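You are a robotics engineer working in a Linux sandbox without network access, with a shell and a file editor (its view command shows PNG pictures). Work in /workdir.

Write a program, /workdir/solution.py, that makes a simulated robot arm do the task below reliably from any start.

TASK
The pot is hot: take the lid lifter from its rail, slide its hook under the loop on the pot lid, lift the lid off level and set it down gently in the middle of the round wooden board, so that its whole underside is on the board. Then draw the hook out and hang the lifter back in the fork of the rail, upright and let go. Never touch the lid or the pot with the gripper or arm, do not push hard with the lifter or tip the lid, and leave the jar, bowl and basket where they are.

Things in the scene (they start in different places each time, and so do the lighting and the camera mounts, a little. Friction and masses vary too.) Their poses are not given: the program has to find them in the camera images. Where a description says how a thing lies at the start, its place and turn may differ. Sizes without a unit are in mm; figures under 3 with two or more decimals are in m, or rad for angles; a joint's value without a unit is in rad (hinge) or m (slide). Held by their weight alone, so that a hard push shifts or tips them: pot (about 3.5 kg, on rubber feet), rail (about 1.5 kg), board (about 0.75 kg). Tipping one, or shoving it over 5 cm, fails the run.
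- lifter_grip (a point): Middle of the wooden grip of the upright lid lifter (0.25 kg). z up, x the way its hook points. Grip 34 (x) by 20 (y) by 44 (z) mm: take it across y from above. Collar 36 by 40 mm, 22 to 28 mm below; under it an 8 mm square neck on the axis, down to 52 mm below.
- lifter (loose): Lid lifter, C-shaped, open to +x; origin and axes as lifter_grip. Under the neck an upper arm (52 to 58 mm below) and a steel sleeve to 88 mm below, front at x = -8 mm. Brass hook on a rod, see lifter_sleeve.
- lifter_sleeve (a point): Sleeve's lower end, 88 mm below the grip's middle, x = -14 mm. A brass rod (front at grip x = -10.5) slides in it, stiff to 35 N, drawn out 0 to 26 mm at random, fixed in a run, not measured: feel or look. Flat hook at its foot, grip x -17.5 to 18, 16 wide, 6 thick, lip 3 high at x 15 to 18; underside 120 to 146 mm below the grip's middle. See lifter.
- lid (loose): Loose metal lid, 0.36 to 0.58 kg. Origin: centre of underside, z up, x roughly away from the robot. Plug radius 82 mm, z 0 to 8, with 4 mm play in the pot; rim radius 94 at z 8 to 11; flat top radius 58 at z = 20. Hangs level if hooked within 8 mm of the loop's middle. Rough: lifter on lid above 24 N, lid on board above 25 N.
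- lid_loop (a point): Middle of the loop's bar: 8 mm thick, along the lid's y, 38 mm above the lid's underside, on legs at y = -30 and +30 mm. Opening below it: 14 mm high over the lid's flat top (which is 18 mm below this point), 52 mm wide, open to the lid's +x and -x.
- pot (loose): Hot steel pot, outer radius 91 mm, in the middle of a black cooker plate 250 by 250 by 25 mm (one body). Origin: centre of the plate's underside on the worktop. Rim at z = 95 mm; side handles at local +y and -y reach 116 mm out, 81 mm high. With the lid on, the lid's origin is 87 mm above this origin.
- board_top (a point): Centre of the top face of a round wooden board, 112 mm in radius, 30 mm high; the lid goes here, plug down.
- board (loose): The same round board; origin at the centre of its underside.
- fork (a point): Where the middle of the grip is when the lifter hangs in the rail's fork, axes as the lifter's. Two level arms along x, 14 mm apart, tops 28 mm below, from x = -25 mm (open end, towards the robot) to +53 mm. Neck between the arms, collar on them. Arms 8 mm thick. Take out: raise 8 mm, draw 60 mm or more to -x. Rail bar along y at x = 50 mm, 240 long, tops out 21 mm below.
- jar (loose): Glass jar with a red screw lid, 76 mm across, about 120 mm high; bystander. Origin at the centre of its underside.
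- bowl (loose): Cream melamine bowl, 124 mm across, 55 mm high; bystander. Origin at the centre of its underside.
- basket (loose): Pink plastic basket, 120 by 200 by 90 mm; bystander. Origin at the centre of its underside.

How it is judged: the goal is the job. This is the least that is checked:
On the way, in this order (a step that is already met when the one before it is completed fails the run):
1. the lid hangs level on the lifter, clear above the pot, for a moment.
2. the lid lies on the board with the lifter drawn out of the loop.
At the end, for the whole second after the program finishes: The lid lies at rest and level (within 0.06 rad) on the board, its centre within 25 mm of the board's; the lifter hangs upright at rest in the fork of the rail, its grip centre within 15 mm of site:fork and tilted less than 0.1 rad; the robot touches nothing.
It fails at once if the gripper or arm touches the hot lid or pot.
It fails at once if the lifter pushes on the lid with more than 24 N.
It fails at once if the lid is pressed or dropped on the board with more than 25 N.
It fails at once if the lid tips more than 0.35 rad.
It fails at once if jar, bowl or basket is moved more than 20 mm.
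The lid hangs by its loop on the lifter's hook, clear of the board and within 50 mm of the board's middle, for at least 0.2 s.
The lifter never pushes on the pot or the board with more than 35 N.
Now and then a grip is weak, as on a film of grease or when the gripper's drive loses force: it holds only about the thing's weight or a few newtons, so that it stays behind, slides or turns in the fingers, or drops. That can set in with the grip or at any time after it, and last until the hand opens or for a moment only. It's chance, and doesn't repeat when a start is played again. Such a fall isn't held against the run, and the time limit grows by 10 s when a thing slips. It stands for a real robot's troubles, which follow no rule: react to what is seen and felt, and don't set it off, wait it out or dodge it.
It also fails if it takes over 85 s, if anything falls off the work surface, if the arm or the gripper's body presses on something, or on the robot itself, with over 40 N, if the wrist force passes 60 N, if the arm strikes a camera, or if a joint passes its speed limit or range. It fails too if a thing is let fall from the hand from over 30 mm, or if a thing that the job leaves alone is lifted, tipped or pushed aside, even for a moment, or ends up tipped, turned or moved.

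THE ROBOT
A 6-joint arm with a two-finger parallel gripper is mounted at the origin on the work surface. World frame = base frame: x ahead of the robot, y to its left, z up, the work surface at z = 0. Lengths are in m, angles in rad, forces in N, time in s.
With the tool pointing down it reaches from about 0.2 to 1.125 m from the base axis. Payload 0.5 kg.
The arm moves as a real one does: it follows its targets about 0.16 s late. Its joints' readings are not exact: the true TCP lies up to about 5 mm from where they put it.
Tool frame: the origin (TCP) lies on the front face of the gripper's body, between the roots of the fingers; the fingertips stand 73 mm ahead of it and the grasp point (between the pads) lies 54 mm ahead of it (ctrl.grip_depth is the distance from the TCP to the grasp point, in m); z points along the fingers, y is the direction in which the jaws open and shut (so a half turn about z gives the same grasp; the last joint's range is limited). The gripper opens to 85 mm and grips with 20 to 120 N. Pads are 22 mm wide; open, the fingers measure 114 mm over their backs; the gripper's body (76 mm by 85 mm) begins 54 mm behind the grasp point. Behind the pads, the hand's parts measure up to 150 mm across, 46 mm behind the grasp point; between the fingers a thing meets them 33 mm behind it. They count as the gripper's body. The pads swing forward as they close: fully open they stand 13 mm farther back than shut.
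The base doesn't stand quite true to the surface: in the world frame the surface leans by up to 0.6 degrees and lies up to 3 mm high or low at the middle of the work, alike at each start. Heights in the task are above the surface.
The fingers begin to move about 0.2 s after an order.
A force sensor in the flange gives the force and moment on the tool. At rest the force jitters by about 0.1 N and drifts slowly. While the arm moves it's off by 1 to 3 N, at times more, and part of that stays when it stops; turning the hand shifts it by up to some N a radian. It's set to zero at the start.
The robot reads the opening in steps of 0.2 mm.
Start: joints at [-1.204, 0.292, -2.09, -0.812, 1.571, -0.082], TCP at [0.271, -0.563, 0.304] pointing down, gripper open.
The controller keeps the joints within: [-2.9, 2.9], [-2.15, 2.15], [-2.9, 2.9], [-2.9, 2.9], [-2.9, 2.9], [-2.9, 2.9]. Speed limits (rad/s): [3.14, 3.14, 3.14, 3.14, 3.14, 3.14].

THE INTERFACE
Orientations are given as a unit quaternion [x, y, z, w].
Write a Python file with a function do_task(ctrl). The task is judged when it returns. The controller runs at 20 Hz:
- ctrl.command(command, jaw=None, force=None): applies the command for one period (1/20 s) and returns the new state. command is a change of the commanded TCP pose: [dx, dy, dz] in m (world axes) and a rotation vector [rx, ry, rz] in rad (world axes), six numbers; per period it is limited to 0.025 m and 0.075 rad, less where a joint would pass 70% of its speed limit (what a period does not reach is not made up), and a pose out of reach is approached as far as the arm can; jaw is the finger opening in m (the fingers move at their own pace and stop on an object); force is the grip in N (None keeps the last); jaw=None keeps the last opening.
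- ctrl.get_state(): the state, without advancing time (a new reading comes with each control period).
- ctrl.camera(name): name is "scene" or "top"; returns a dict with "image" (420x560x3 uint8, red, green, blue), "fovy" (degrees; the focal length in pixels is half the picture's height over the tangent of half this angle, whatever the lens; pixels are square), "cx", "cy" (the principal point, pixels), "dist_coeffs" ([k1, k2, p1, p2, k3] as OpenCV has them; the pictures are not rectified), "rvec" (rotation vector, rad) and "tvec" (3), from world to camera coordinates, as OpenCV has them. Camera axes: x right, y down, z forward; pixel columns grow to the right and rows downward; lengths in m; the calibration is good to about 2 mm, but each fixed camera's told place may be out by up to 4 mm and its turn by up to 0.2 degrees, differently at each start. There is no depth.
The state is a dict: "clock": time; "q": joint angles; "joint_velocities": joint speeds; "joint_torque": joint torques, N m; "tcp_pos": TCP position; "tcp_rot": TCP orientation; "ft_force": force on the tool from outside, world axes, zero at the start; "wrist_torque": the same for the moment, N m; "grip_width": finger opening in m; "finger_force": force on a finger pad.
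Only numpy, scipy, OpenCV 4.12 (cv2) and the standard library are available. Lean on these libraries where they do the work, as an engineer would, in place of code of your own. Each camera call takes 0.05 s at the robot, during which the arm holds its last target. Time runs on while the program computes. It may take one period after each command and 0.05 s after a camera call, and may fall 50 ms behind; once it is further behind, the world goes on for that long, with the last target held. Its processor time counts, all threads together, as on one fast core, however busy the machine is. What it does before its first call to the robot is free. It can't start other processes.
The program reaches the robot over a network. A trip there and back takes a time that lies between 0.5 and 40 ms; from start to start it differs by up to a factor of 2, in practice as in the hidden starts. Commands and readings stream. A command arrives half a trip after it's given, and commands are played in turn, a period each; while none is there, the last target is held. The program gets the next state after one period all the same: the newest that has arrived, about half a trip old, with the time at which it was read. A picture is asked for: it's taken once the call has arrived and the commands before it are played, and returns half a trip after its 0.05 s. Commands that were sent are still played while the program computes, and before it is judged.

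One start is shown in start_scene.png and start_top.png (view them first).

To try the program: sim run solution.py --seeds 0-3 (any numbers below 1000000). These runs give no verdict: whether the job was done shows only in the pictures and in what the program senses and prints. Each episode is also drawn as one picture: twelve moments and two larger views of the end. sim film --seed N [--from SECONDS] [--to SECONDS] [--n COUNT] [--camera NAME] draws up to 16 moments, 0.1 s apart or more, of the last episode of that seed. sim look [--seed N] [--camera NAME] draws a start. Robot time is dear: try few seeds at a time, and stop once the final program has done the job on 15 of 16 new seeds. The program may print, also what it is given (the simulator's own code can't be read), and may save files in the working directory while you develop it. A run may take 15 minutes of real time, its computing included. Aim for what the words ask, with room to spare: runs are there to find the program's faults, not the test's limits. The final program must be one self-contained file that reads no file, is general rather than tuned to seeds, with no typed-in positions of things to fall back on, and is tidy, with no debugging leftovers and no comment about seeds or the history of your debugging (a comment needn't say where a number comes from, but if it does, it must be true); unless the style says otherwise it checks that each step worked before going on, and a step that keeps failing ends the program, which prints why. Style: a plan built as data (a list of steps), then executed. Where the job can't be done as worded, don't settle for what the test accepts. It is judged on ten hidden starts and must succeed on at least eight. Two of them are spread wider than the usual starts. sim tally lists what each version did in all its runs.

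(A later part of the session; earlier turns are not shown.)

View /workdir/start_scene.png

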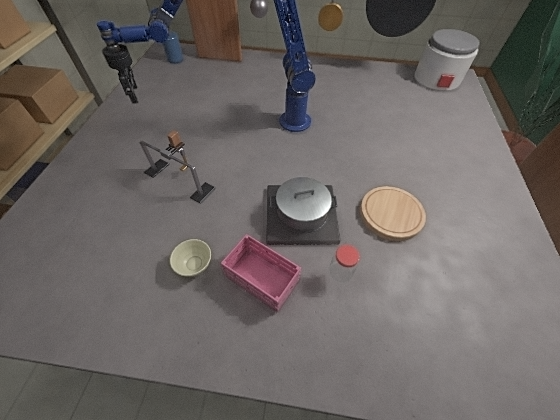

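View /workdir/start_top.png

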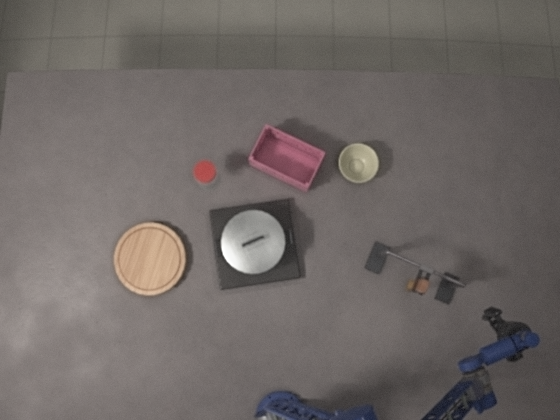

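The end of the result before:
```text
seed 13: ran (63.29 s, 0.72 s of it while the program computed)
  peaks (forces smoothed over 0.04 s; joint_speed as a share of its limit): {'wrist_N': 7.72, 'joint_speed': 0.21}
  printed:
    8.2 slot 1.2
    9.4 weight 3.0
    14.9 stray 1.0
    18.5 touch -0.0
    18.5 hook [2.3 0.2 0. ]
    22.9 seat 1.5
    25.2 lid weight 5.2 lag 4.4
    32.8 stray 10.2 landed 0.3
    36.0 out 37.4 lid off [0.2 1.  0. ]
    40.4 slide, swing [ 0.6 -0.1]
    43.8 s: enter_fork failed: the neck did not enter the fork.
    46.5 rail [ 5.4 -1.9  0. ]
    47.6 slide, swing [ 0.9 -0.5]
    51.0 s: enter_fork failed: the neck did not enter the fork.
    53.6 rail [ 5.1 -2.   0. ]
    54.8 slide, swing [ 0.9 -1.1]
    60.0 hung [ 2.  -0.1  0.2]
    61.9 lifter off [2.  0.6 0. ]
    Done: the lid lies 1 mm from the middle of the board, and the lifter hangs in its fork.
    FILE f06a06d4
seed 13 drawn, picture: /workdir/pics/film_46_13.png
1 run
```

```bash
cd /workdir; awk 'length>102{print FILENAME": "FNR": "length}' solution.py; python3 -m pyflakes solution.py 2>&1 | head; grep -n "note\|DEV\|seed" solution.py; sed -n '1,60p;300,900p' solution.py
```

```text
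solution.py: 317: 104
solution.py: 596: 104
solution.py: 708: 103
solution.py: 724: 109
solution.py: 743: 104
"""Lift the hot lid off the pot with the lid lifter, lay it on the board, hang the lifter back.

The cameras give the places to within a centimetre. The rest is found by touch, and by seeing the
hook and the lid in the same picture. The job itself is the list PLAN at the end of the file.
"""
import itertools
from collections import Counter, deque, namedtuple

import cv2
import numpy as np
from scipy.ndimage import map_coordinates
from scipy.optimize import least_squares
from scipy.spatial.transform import Rotation
from scipy.special import expit

MM = 1e-3
UP = np.array([0.0, 0.0, 1.0])

# Sizes of the things.
LID_ON_POT = 87 * MM        # height of the lid's underside
LID_RADIUS = 94 * MM
LID_RIM = (8 * MM, 11 * MM)
LID_TOP = 20 * MM
BOARD_RADIUS = 112 * MM
BOARD_TOP = 30 * MM
JAR_TOP = 120 * MM
FORK_HEIGHT = 177 * MM      # of the hanging grip's middle; measured in pictures of the rail
HOOK_DROP = (120 * MM, 146 * MM)    # range of the hook's underside below the grip's middle


class StepFailed(Exception):
    """A step did not work; the message says what was seen or felt."""


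class Slipped(StepFailed):
    """The lifter is not held as it should be."""


def require(condition, reason, failure=StepFailed):
    if not condition:
        raise failure(reason)


def axes(yaw):
    """Rotation matrix of an upright frame turned by yaw."""
    return Rotation.from_rotvec(yaw * UP).as_matrix()


# ---------------------------------------------------------------------------------------------
# Seeing

# Grid of the overhead maps.
MAP_CELL = 4 * MM
MAP_CORNER = np.array([0.05, -0.8])
MAP_SIZE = (250, 400)


class View:
    """A few pictures from one camera: averaged, undistorted, and balanced to a grey worktop."""

    poses = []
    for view in (top, scene):
        shifts = np.arange(-15, 16, 5) * MM
        guesses = [rough + (dx, dy, 0, 0) for dx in shifts for dy in shifts]
        start = best_guess(view, view.tinted, model, guesses, pixels_near(view, model(rough), 7))
        start = fit_model(view, view.tinted, model, start, [MM, MM, 0.01, 2 * MM], (5,))
        guesses = [np.append(start[:3], drop) for drop in np.linspace(*HOOK_DROP, 7)]
        start = best_guess(view, view.tinted, model, guesses, pixels_near(view, model(start), 5))
        poses.append(fit_model(view, view.tinted, model, start, [MM, MM, 0.01, 2 * MM], (3,)))
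    require(np.linalg.norm(poses[0][:2] - poses[1][:2]) < 25 * MM
            and abs(poses[0][2] - poses[1][2]) < 0.1, "the cameras disagree about the rail")
    return ([np.append(p[:2], FORK_HEIGHT) for p in poses], np.mean([p[2] for p in poses]),
            np.clip(poses[1][3], *HOOK_DROP))


def fit_rail(view, fork, yaw):
    """Place of the empty fork, starting from where it is thought to be."""
    pose = fit_model(view, view.light, lambda p: placed(rail_solids(), np.append(p[:2], fork[2]), p[2]),
                     [*fork[:2], yaw], [MM, MM, 0.01], (6, 4, 3))
    return np.append(pose[:2], fork[2])


def refind_lid(scene, expected):
    """Origin of the lid, taken to be at the expected height. In blue it outshines pot and wood."""
    origin, share = fit_disc(scene, scene.image[..., 2], expected, LID_RADIUS, LID_RIM, 25 * MM)
    require(share > 0.25, "the lid is not where it should be")
    return origin


def window(view, solids):
    """Rows and columns of the picture around the solids."""
    pixels = view.project(np.vstack(solids))
    (left, top), (right, bottom) = np.int32(pixels.min(axis=0)) - 3, np.int32(pixels.max(axis=0)) + 5
    return slice(top, bottom), slice(left, right)


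def match(view, template, area, reach):
    """Pixel shift from `area` at which a wood or brass template fits best, and how well."""
    rows, columns = area
    seen = view.tint[max(rows.start - reach, 0):rows.stop + reach,
                     max(columns.start - reach, 0):columns.stop + reach]
    require(seen.shape == tuple(n + 2 * reach for n in template.shape),
            "the lifter is at the edge of the picture")
    score = cv2.matchTemplate(seen, np.float32(template), cv2.TM_CCOEFF_NORMED)
    fine = cv2.resize(score, None, fx=15, fy=15, interpolation=cv2.INTER_LANCZOS4)
    _, best, _, where = cv2.minMaxLoc(fine)
    return (np.array(where) + 0.5) / 15 - 0.5 - reach, best


def shift_between(before, after, solids, reach=8):
    """Pixel shift from one view to the next of the wood or brass that stood at the solids."""
    area = window(before, solids)
    shift, score = match(after, before.tint[area], area, reach)
    require(score > 0.5, "the lifter is not to be seen")
    return shift


def find_hook(scene, expected, yaw, drop):
    """The middle of the hook's underside, taken to be at the expected height."""
    solids = placed(hook_solids(drop), expected + drop * UP, yaw)
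    area = window(scene, solids)
    rows, columns = np.mgrid[area]
    _, free = coverage(scene, solids, np.float32(np.c_[columns.ravel(), rows.ravel()]))
    shift, score = match(scene, cv2.GaussianBlur(1 - free.reshape(rows.shape), (0, 0), 0.8), area, 9)
    require(score > 0.55, "the hook is not to be seen")
    return expected + scene.level_shift(expected, shift)


# ---------------------------------------------------------------------------------------------
# Moving and feeling

PERIOD = 0.05
START_SAG = 1 * MM          # the arm starts this far below its target
SENSOR_TO_HAND = 0.205      # from the force sensor down to the grasp point
GRIP_FORCE = 80.0
LIGHT_GRIP = 20.0
EMPTY_WIDTH = 12 * MM       # fingers closer than this have lost the grip


class Arm:
    """Moves the grasp point (the "hand") with the tool pointing down, and reads the sensors.

    Where a method takes `below`, that is how far under the hand the contact is expected.
    """

    def __init__(self, ctrl):
        self.ctrl = ctrl
        self.state = ctrl.get_state()
        self.recent = deque([self.state], maxlen=6)
        tool = Rotation.from_quat(self.state["tcp_rot"]).as_matrix()
        self.yaw = np.arctan2(tool[1, 0], tool[0, 0])
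        self.target = self.state["tcp_pos"] + (START_SAG - ctrl.grip_depth) * UP
        self.holding = False

    def look(self, camera="scene", shots=2):
        return View([self.ctrl.camera(camera) for _ in range(shots)])

    def place(self, below=0.0):
        """Where the joints put the hand, allowing for the tool's lean."""
        along = Rotation.from_quat(self.state["tcp_rot"]).as_matrix()[:, 2]
        return self.state["tcp_pos"] + (self.ctrl.grip_depth + below) * along + below * UP

    def force(self, below, readings=2):
        """Force from outside. Its level part is taken from the moment, which is far steadier."""
        states = list(self.recent)[-readings:]
        moment = np.mean([s["wrist_torque"] for s in states], axis=0) / (SENSOR_TO_HAND + below)
        return np.array([-moment[1], moment[0], np.mean([s["ft_force"][2] for s in states])])

    def rest_force(self, below):
        self.wait(0.3)
        return self.force(below, 4)

    def grip_is_weak(self):
        return all(s["finger_force"] < 0.85 * GRIP_FORCE for s in list(self.recent)[-2:])

    def at_height(self, z):
        return np.append(self.target[:2], z)

    def step(self, target, yaw=None, **gripper):
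        yaw = self.yaw if yaw is None else yaw
        self.state = self.ctrl.command(np.r_[target - self.target, 0, 0, yaw - self.yaw], **gripper)
        self.target, self.yaw = np.array(target), yaw
        self.recent.append(self.state)
        if self.holding and self.state["grip_width"] < EMPTY_WIDTH:
            self.holding = False
            raise StepFailed("the lifter has slid out of the fingers")

    def wait(self, seconds, **gripper):
        for _ in range(round(seconds / PERIOD)):
            self.step(self.target, **gripper)

    def settle(self, tolerance):
        """Give the joints time: they stick for a while whenever they turn back."""
        for _ in range(12):
            if np.linalg.norm(self.place() - self.target) < tolerance:
                break
            self.step(self.target)

    def halt(self):
        """Stand still for a moment, and find out whether the lifter is still in the fingers."""
        held, self.holding = self.holding, False
        self.wait(0.25)
        self.holding = held and self.state["grip_width"] > EMPTY_WIDTH

    @staticmethod
    def ease(seconds, ramp):
        """Share of the way after each period, speeding up and slowing down over `ramp` seconds."""
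        count = int(np.ceil(seconds / PERIOD))
        times = (np.arange(count) + 0.5) * PERIOD
        pace = 1 - np.cos(np.pi * np.minimum(np.minimum(times, times[::-1]) / ramp, 1))
        return np.cumsum(pace) / pace.sum()

    def move(self, goal, seconds):
        """Smooth straight move through what should be free space."""
        start = self.target
        way = (goal - start) / max(np.linalg.norm(goal - start), 1e-6)
        free = min(self.force(0, 4) @ way, 0.0)     # leaving a contact is not meeting one
        for share in self.ease(seconds, seconds / 2):
            self.step(start + share * (goal - start))
            if free - self.force(0) @ way > 8.0:
                self.step(self.place())
                raise StepFailed("something is in the way")

    def swing(self, goal, yaw, speed=0.42, ramp=0.8):
        """Smooth move around the base."""
        start, end = (np.array([np.hypot(*p[:2]), np.arctan2(p[1], p[0]), p[2], turn])
                      for p, turn in ((self.target, self.yaw), (goal, yaw)))
        length = np.linalg.norm((end - start) * (1, max(start[0], end[0]), 1, 0.35))
        ramp = min(ramp, 0.1 + 3 * np.sqrt(length))
        for share in self.ease(max(length / speed, ramp) + ramp, ramp):
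            reach, bearing, z, turn = start + share * (end - start)
            self.step(np.array([reach * np.cos(bearing), reach * np.sin(bearing), z]), turn)

    def creep(self, goal, speed, stop=lambda: False, ramp=0.2):
        """Go straight to the goal, taking `ramp` seconds to get going; True if stop() ended it."""
        pace = 0.0
        while (left := np.linalg.norm(goal - self.target)) > 1e-6:
            pace = min(pace + speed * PERIOD / ramp, speed, 10 * MM + 5 * left)
            self.step(self.target + (goal - self.target) * min(1.0, pace * PERIOD / left))
            if stop():
                return True
        for _ in range(3):
            self.step(self.target)
            if stop():
                return True
        return False

    def feel(self, goal, speed, limit, below, free, ramp=0.2):
        """Creep to the goal until something resists by `limit` more than `free`; True if it did."""
        way = (goal - self.target) / max(np.linalg.norm(goal - self.target), 1e-6)
        return self.creep(goal, speed, lambda: (free - self.force(below)) @ way > limit, ramp)

    def rise(self, height, below):
        """Go up from a contact to `height`, leading the joints until they come unstuck."""
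        moving = self.place(below)[2] + 0.7 * MM
        self.step(self.target + 3 * MM * UP)
        self.creep(self.at_height(height + 12 * MM), 15 * MM,
                   lambda: self.place(below)[2] > moving, PERIOD)
        self.step(self.at_height(height))

    def open(self, width):
        self.holding = False
        self.wait(0.5, jaw=width, force=LIGHT_GRIP)

    def close(self):
        """Close on the lifter's grip, giving way sideways so as not to push it about."""
        side = axes(self.yaw)[:, 1]
        free = self.force(0, 4)
        for width in np.arange(min(self.state["grip_width"], 40 * MM), 9 * MM, -1.2 * MM):
            push = (self.force(0) - free) @ side
            give = np.clip((push - np.clip(push, -1, 1)) * 0.25 * MM, -0.7 * MM, 0.7 * MM)
            self.step(self.target + give * side, jaw=width, force=LIGHT_GRIP)
        self.wait(0.35, jaw=0.0, force=GRIP_FORCE)
        require(abs(self.state["grip_width"] - 19 * MM) < 3 * MM, "the fingers missed the grip")
        self.holding = True


# ---------------------------------------------------------------------------------------------
# The steps

GRASP_ABOVE = 7 * MM            # hand over the grip's middle: the fingertips stay off the collar
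NECK = GRASP_ABOVE + 40 * MM    # below the hand, where the raised neck passes the fork's arms
FORK_RAISE = 8 * MM
FORK_EXIT = 68 * MM
NECK_PLAY = 3 * MM              # to either side
TRAVEL_HEIGHT = FORK_HEIGHT + HOOK_DROP[1] + 10 * MM
STAND_OFF = 42 * MM             # hook behind the loop, over the lid's flat top
HOOK_OUT = 39 * MM              # the same where its place is known exactly
HOOK_CLEARANCE = 2.5 * MM       # over the lid's top: half the play of hook and lip in the loop
HOOK_PLAY = 8 * MM              # from lying on the lid's top to meeting the bar
ROD_AT_BAR = 6.5 * MM           # hook past the loop's middle when the rod meets the bar
ROD_GAP = 4 * MM                # left between rod and bar for lifting
TRIAL_LIFT = 14 * MM
CARRY_HEIGHT = JAR_TOP + 20 * MM    # of the lid's underside
HOVER = 8 * MM                  # over a surface, where feeling for it begins
CENTRED = 15 * MM               # lid off the board's middle; at 18 mm its rim would overhang
SINK_PER_STRAY = 1.1            # the scene camera looks down at a little over 45 degrees
SLIPPED = 10 * MM               # more than cameras and joints disagree about the hook


class Job:
    """The arm, and what has been found out so far.

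    The cameras and the joints disagree by some millimetres, so places are kept in two ways:
    as the scene camera sees them, and as places for the hand.
    """

    def __init__(self, ctrl):
        self.arm = Arm(ctrl)
        self.lookout = axes(-0.3) @ self.arm.target + 30 * MM * UP, self.arm.yaw - 0.3  # out of sight
        self.fork_yaw = self.lid_yaw = None
        self.drop = None        # of the hook's underside below the grip's middle
        # As the scene camera sees them:
        self.fork = None        # the grip's middle in the fork
        self.lid = None         # the lid's origin where it last lay, or is to be laid
        self.rail_moved = np.zeros(3)   # by missing the fork
        self.spot = None        # the middle of the board's top
        self.to_grip = None     # from the hand to the grip's middle, if it has not slipped
        self.stray = 0.0        # what hook_stray() gave on the way to the lid
        self.slip = None        # what slip_over_fork() gave on the way back
        # Places for the hand:
        self.grasp = None       # holding the lifter as it hangs in the fork
        self.slot = None        # the same, raised, with the neck midway between the arms
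        self.aim = np.zeros(3)  # correction to `slot` after a miss
        self.loop = None        # with the hook on the lid's top, under the middle of the bar
        self.level = None       # height of `loop` for a lifter that has not slipped
        # Forces with the hand empty, with the lifter hanging free, and the lid's weight:
        self.empty = self.unloaded = self.lid_weight = None
        # Pictures to compare later ones with:
        self.at_start = self.over_fork = None

    @property
    def depth(self):
        """Of the hook below the hand."""
        return GRASP_ABOVE + self.drop

    @property
    def ahead(self):
        """The way the hook points."""
        return axes(self.arm.yaw)[:, 0]

    def hook_stray(self):
        """How far ahead of its proper place the hook looks. Hanging lower looks like that too."""
        self.arm.wait(0.3)
        expected = self.arm.place(self.depth) + self.to_grip - self.drop * UP
        return (find_hook(self.arm.look(), expected, self.arm.yaw, self.drop) - expected) @ self.ahead

    def slip_over_fork(self):
        """How far the lifter has slid down, and its hook swung ahead, since it left the fork."""
        self.arm.wait(0.3)
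        (before, hand), scene = self.over_fork, self.arm.look()
        grip = hand + self.to_grip
        moved = before.rates(grip, *np.eye(3)) @ (self.arm.place(NECK) - hand)
        rates, shifts = [], []
        for solids, share_of_swing in ((grip_solids(), 0.1), (hook_solids(self.drop), 1.0)):
            solids = placed(solids, grip, self.arm.yaw)
            rates.append(before.rates(np.vstack(solids).mean(axis=0), -UP, share_of_swing * self.ahead))
            shifts.append(shift_between(before, scene, solids, 10) - moved)
        return np.linalg.lstsq(np.vstack(rates), np.hstack(shifts))[0]

    def lifter_off_fork(self):
        """How far the hanging lifter is from where it hung in the rail at the start."""
        scene = self.arm.look()
        solids = placed(grip_solids() + hook_solids(self.drop), self.fork, self.fork_yaw)
        shift = shift_between(self.at_start, scene, solids)
        return scene.level_shift(self.fork, shift) - self.rail_moved


def survey(job):
    top, scene = job.arm.look("top", 3), job.arm.look("scene", 3)
    boards = find_board(top, scene)
    lids, job.lid_yaw = find_lid(top, scene)
    grips, job.fork_yaw, job.drop = find_lifter(top, scene, boards[0])
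    job.at_start, job.fork, job.lid = scene, grips[1], lids[1]
    job.spot = job.lid + np.mean(boards, axis=0) + BOARD_TOP * UP - np.mean(lids, axis=0)
    job.grasp, job.slot = np.mean(grips, axis=0) + GRASP_ABOVE * UP, None
    job.level = LID_ON_POT + LID_TOP + job.depth


def reach_for_lifter(job):
    arm = job.arm
    arm.swing(job.grasp + 65 * MM * UP, job.fork_yaw)
    arm.wait(PERIOD, jaw=52 * MM, force=LIGHT_GRIP)
    arm.move(job.grasp + 25 * MM * UP, 0.7)
    require(not arm.feel(job.grasp, 40 * MM, 5.0, 0, arm.force(0, 6)), "the open hand met something")


def grasp_lifter(job):
    job.empty = job.arm.rest_force(NECK)
    job.arm.close()
    job.grasp, job.aim = job.arm.place(), np.zeros(3)


def raise_lifter(job):
    """Raise the collar off the fork, and put the neck midway between its arms, found by touch."""
    arm, side = job.arm, axes(job.fork_yaw)[:, 1]
    arm.rise(job.grasp[2] + FORK_RAISE, NECK)
    if job.slot is None:
        raised = arm.target
        require(arm.feel(raised + 14 * MM * side, 9 * MM, 1.2, NECK, job.empty),
                "the fork's arm was not felt")
        arm.wait(0.25)      # the rail slides easily, so it ends up wherever the neck stops
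        job.slot = raised + ((arm.place(NECK) - raised) @ side - NECK_PLAY) * side
        job.grasp = job.slot - FORK_RAISE * UP
        job.to_grip = job.fork - job.grasp
    arm.move(job.slot, 0.3)
    arm.settle(1.5 * MM)
    weight = (job.empty - arm.rest_force(NECK))[2]
    require(weight > 1.2, "the lifter stayed behind in the fork", Slipped)


def draw_lifter_out(job):
    arm = job.arm

    def trouble():
        return (arm.force(NECK) - job.empty) @ job.ahead > 1.8 or arm.grip_is_weak()

    require(not arm.creep(job.slot - FORK_EXIT * job.ahead, 60 * MM, trouble, 0.9),
            "the lifter did not come out of the fork")


def leave_fork(job):
    arm = job.arm
    arm.move(arm.at_height(TRAVEL_HEIGHT), 1.1)
    arm.wait(0.3)
    job.over_fork = arm.look(), arm.place(NECK)


def go_to_lid(job):
    behind = job.lid - STAND_OFF * axes(job.lid_yaw)[:, 0] - job.to_grip
    job.arm.swing(np.append(behind[:2], TRAVEL_HEIGHT), job.lid_yaw)
    # A stray that is the same after gripping anew is an error of the survey, not a slip.
    last, job.stray = job.stray, job.hook_stray()
    require(abs(job.stray) < SLIPPED or abs(job.stray - last) < 3 * MM,
            "the hook is out of place", Slipped)


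def touch_lid(job):
    """Lay the hook on the lid behind the loop: that gives the height, and a picture the rest."""
    arm, depth = job.arm, job.depth
    lowest, highest = sorted([job.level, job.level + SINK_PER_STRAY * job.stray])
    arm.move(arm.at_height(highest + HOVER), 1.0)
    job.unloaded = arm.rest_force(depth)
    scene, hover = arm.look(), arm.place(depth)
    require(arm.feel(arm.at_height(lowest - 15 * MM), 8 * MM, 1.5, depth, job.unloaded),
            "the lid was not felt")
    height = arm.place(depth)[2]
    arm.rise(height + HOOK_CLEARANCE, depth)
    job.drop = np.clip(job.drop + height - job.level, *HOOK_DROP)
    expected = job.lid - STAND_OFF * job.ahead + (LID_TOP + hover[2] - height) * UP
    hook = find_hook(scene, expected, arm.yaw, job.drop)
    job.loop, job.level = np.append((hover + job.lid - hook)[:2], height), height


def slide_hook_under(job):
    arm = job.arm
    under = job.loop + HOOK_CLEARANCE * UP
    arm.move(under - HOOK_OUT * job.ahead, 0.5)
    arm.settle(1 * MM)
    job.unloaded = arm.force(job.depth, 4)
    require(not arm.feel(under - 2 * MM * job.ahead, 25 * MM, 1.5, job.depth, job.unloaded, 1.4),
            "the hook did not pass under the loop")


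def seat_hook(job):
    """Go on until the rod meets the bar, which tells exactly how deep the hook is in."""
    arm, depth = job.arm, job.depth
    free = np.append(job.unloaded[:2], arm.force(depth, 6)[2])
    require(arm.feel(job.loop + HOOK_CLEARANCE * UP + 18 * MM * job.ahead, 10 * MM, 0.35, depth, free),
            "the loop's bar was not felt", Slipped)
    job.loop = job.loop + ((arm.place(depth) - job.loop) @ job.ahead - ROD_AT_BAR) * job.ahead
    arm.move(job.loop + (ROD_AT_BAR - ROD_GAP) * job.ahead + HOOK_CLEARANCE * UP, 0.3)
    job.unloaded = free


def lift_lid(job):
    """Lift the lid a little, and make sure that it came along."""
    arm, depth = job.arm, job.depth
    job.lid = refind_lid(arm.look(), job.lid)
    arm.creep(arm.at_height(job.loop[2] + HOOK_PLAY + TRIAL_LIFT), 18 * MM, arm.grip_is_weak, 0.8)
    arm.settle(3 * MM)
    job.lid_weight = (job.unloaded - arm.rest_force(depth))[2]
    scene, expected = arm.look(), job.lid + TRIAL_LIFT * UP
    hanging = refind_lid(scene, expected)
    lag = np.linalg.lstsq(scene.rates(expected, -UP), scene.project(hanging) - scene.project(expected))[0][0]
    require(job.lid_weight > 2.2 and lag < 0.7 * TRIAL_LIFT, "the lid did not come up", Slipped)
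    job.lid = hanging - TRIAL_LIFT * UP


def carry_lid(job):
    arm, way = job.arm, job.spot - job.lid
    arm.move(arm.at_height(job.loop[2] + HOOK_PLAY + CARRY_HEIGHT - job.lid[2]), 1.0)
    arm.swing(arm.target + way * (1, 1, 0), job.lid_yaw, 0.25, 1.0)
    job.lid, job.loop, job.level = job.spot, job.loop + way, job.level + way[2]


def set_lid_down(job):
    """Lower the lid until the board takes its weight, then the hook to the middle of the loop."""
    arm, depth = job.arm, job.depth
    stray = job.hook_stray()
    sink = max(SINK_PER_STRAY * (stray - SLIPPED / 2), 0)
    arm.move(arm.at_height(job.loop[2] + HOOK_PLAY + HOVER + sink), 1.4)
    loaded = arm.rest_force(depth)
    require(arm.feel(arm.at_height(job.loop[2] - 6 * MM), 12 * MM, 0.6 * job.lid_weight, depth, loaded),
            "the board was not felt")
    job.level = arm.place(depth)[2] - HOOK_PLAY + 0.7 * MM
    job.loop = np.append(job.loop[:2], job.level)
    arm.creep(arm.at_height(job.level + HOOK_CLEARANCE + 1 * MM), 12 * MM, ramp=PERIOD)
    job.unloaded = arm.rest_force(depth)


def draw_hook_out(job):
    arm, behind = job.arm, -HOOK_OUT * job.ahead
    require(not arm.feel(job.loop + behind + HOOK_CLEARANCE * UP, 30 * MM, 1.0, job.depth,
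                         job.unloaded, 2.2), "the hook caught in the loop")
    scene = arm.look()
    job.lid = refind_lid(scene, job.lid)
    hook = find_hook(scene, job.lid + behind + (LID_TOP + HOOK_CLEARANCE) * UP, arm.yaw, job.drop)
    job.loop = np.append((arm.place(job.depth) + job.lid - hook)[:2], job.loop[2])
    require((job.lid - hook) @ job.ahead > 25 * MM, "the hook is still in the loop")


def check_lid(job):
    require(np.linalg.norm(job.lid - job.spot) < CENTRED, "the lid is not in the middle of the board")


def lift_lifter(job):
    require(job.arm.holding, "the lifter has been dropped")
    if job.arm.target[2] < TRAVEL_HEIGHT - MM:
        job.arm.move(job.arm.at_height(TRAVEL_HEIGHT), 1.1)


def go_to_fork(job):
    entry = job.slot - FORK_EXIT * axes(job.fork_yaw)[:, 0]
    job.arm.swing(np.append(entry[:2], TRAVEL_HEIGHT), job.fork_yaw)
    job.slip = job.slip_over_fork()


def enter_fork(job):
    """Bring the neck back between the fork's arms, allowing for any slip in the fingers."""
    arm, (slide, swing) = job.arm, job.slip
    slot = job.slot + job.aim + slide * UP
    arm.move(slot - (FORK_EXIT + max(swing, 0)) * job.ahead, 1.2)
    job.unloaded = arm.rest_force(NECK)
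    require(not arm.feel(slot - swing * NECK / job.depth * job.ahead, 35 * MM, 1.5, NECK,
                         job.unloaded, 0.8), "the neck did not enter the fork")


def lower_onto_fork(job):
    arm = job.arm
    require(arm.feel(arm.at_height(job.grasp[2] - 10 * MM), 13 * MM, 1.8, NECK, job.unloaded),
            "the fork was not felt")


def let_go(job):
    arm = job.arm
    arm.step(arm.place())
    arm.open(52 * MM)
    arm.move(arm.at_height(job.grasp[2] + 110 * MM), 1.0)
    arm.wait(0.3)


def check_lifter(job):
    off = job.lifter_off_fork()
    require(np.linalg.norm(off) < 10 * MM, "the lifter does not hang where it did")


# ---------------------------------------------------------------------------------------------
# Ways back from a failed step

def go_to_lookout(job):
    job.arm.swing(*job.lookout)
    job.arm.wait(0.3)


def put_back_and_open(job):
    """Lay the collar on the fork where it was, and ready the hand to grip anew.

    The fork is the only place to let go: stood on its hook, the lifter topples.
    """
    arm = job.arm
    require(arm.holding, "the lifter has been dropped")
    arm.creep(np.append(job.grasp[:2], arm.target[2]), 40 * MM, ramp=0.5)
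    arm.feel(job.grasp, 15 * MM, 0.0, NECK, job.empty)
    arm.open(36 * MM)
    arm.feel(job.grasp, 20 * MM, 5.0, NECK, job.empty)


def level_hook(job):
    """Bring the hook, in or near the loop, to the height at which it passes under the bar."""
    arm, depth = job.arm, job.depth
    require(arm.holding, "the lifter has been dropped")
    arm.creep(arm.target - max((arm.target - job.loop) @ job.ahead, 0) * job.ahead, 30 * MM)
    require(arm.feel(arm.at_height(job.level - 12 * MM), 8 * MM, 1.5, depth, job.unloaded),
            "the lid was not felt")
    if arm.place(depth)[2] > job.level + 4 * MM:    # push a lifter that slid back into the fingers
        arm.feel(arm.at_height(job.level), 8 * MM, 7.0, depth, job.unloaded)
    job.loop = np.append(job.loop[:2], arm.place(depth)[2])
    arm.rise(job.loop[2] + HOOK_CLEARANCE, depth)
    arm.settle(1 * MM)
    job.unloaded = arm.rest_force(depth)


def relocate_lid(job):
    scene = job.arm.look()
    job.lid = refind_lid(scene, job.lid)
    job.lid_yaw = fit_loop(scene, job.lid, job.lid_yaw)[1]


def back_out_of_fork(job):
    """Back out, and aim anew according to what stopped the lifter."""
    arm, side = job.arm, axes(job.fork_yaw)[:, 1]
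    require(arm.holding, "the lifter has been dropped")
    if (job.slot - arm.place(NECK)) @ job.ahead > 33 * MM:      # only the collar meets it so early
        job.aim = job.aim + 6 * MM * UP
    else:                                                       # try one side, then the other
        across = job.aim @ side
        job.aim = job.aim + (-2 * across if abs(across) > MM else NECK_PLAY) * side
    arm.move(arm.target - (FORK_EXIT + (arm.target - job.slot) @ job.ahead) * job.ahead, 1.0)


def relocate_fork(job):
    """A miss pushes the rail along: follow it."""
    job.arm.wait(0.3)
    now, then = (fit_rail(view, job.fork + job.rail_moved, job.fork_yaw)
                 for view in (job.arm.look(), job.over_fork[0]))
    change = now - then - job.rail_moved
    job.slot, job.grasp, job.rail_moved = job.slot + change, job.grasp + change, now - then


def shift_lifter(job):
    """Take the hanging lifter again and bring it over its proper place."""
    arm = job.arm
    off = (job.lifter_off_fork() @ job.ahead) * job.ahead
    job.grasp = job.grasp + off
    reach_for_lifter(job)
    grasp_lifter(job)
    arm.rise(job.grasp[2] + FORK_RAISE, NECK)
    arm.move(arm.target - off, 0.8)
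    job.unloaded = arm.rest_force(NECK)


# ---------------------------------------------------------------------------------------------
# The plan

TRIES = 4

# An action raises StepFailed unless it worked. The step's `remedy` then runs its own actions and
# names the step to go on from. A step with a `regrip` needs a sound grip, and takes that way
# instead if the fingers have lost force or the lifter has slipped.
Step = namedtuple("Step", "action remedy regrip", defaults=(None, None))
Remedy = namedtuple("Remedy", "actions resume")

LOOK_AGAIN = Remedy([let_go, go_to_lookout], survey)
FROM_FORK = Remedy([put_back_and_open], grasp_lifter)
FROM_AIR = Remedy([lift_lifter, go_to_fork, enter_fork, *FROM_FORK.actions], grasp_lifter)
FROM_LOOP = Remedy([level_hook, draw_hook_out, *FROM_AIR.actions], grasp_lifter)
APPROACH_AGAIN = Remedy([lift_lifter, relocate_lid], go_to_lid)
HOOK_AGAIN = Remedy([level_hook, draw_hook_out, *APPROACH_AGAIN.actions], go_to_lid)

PLAN = [
```

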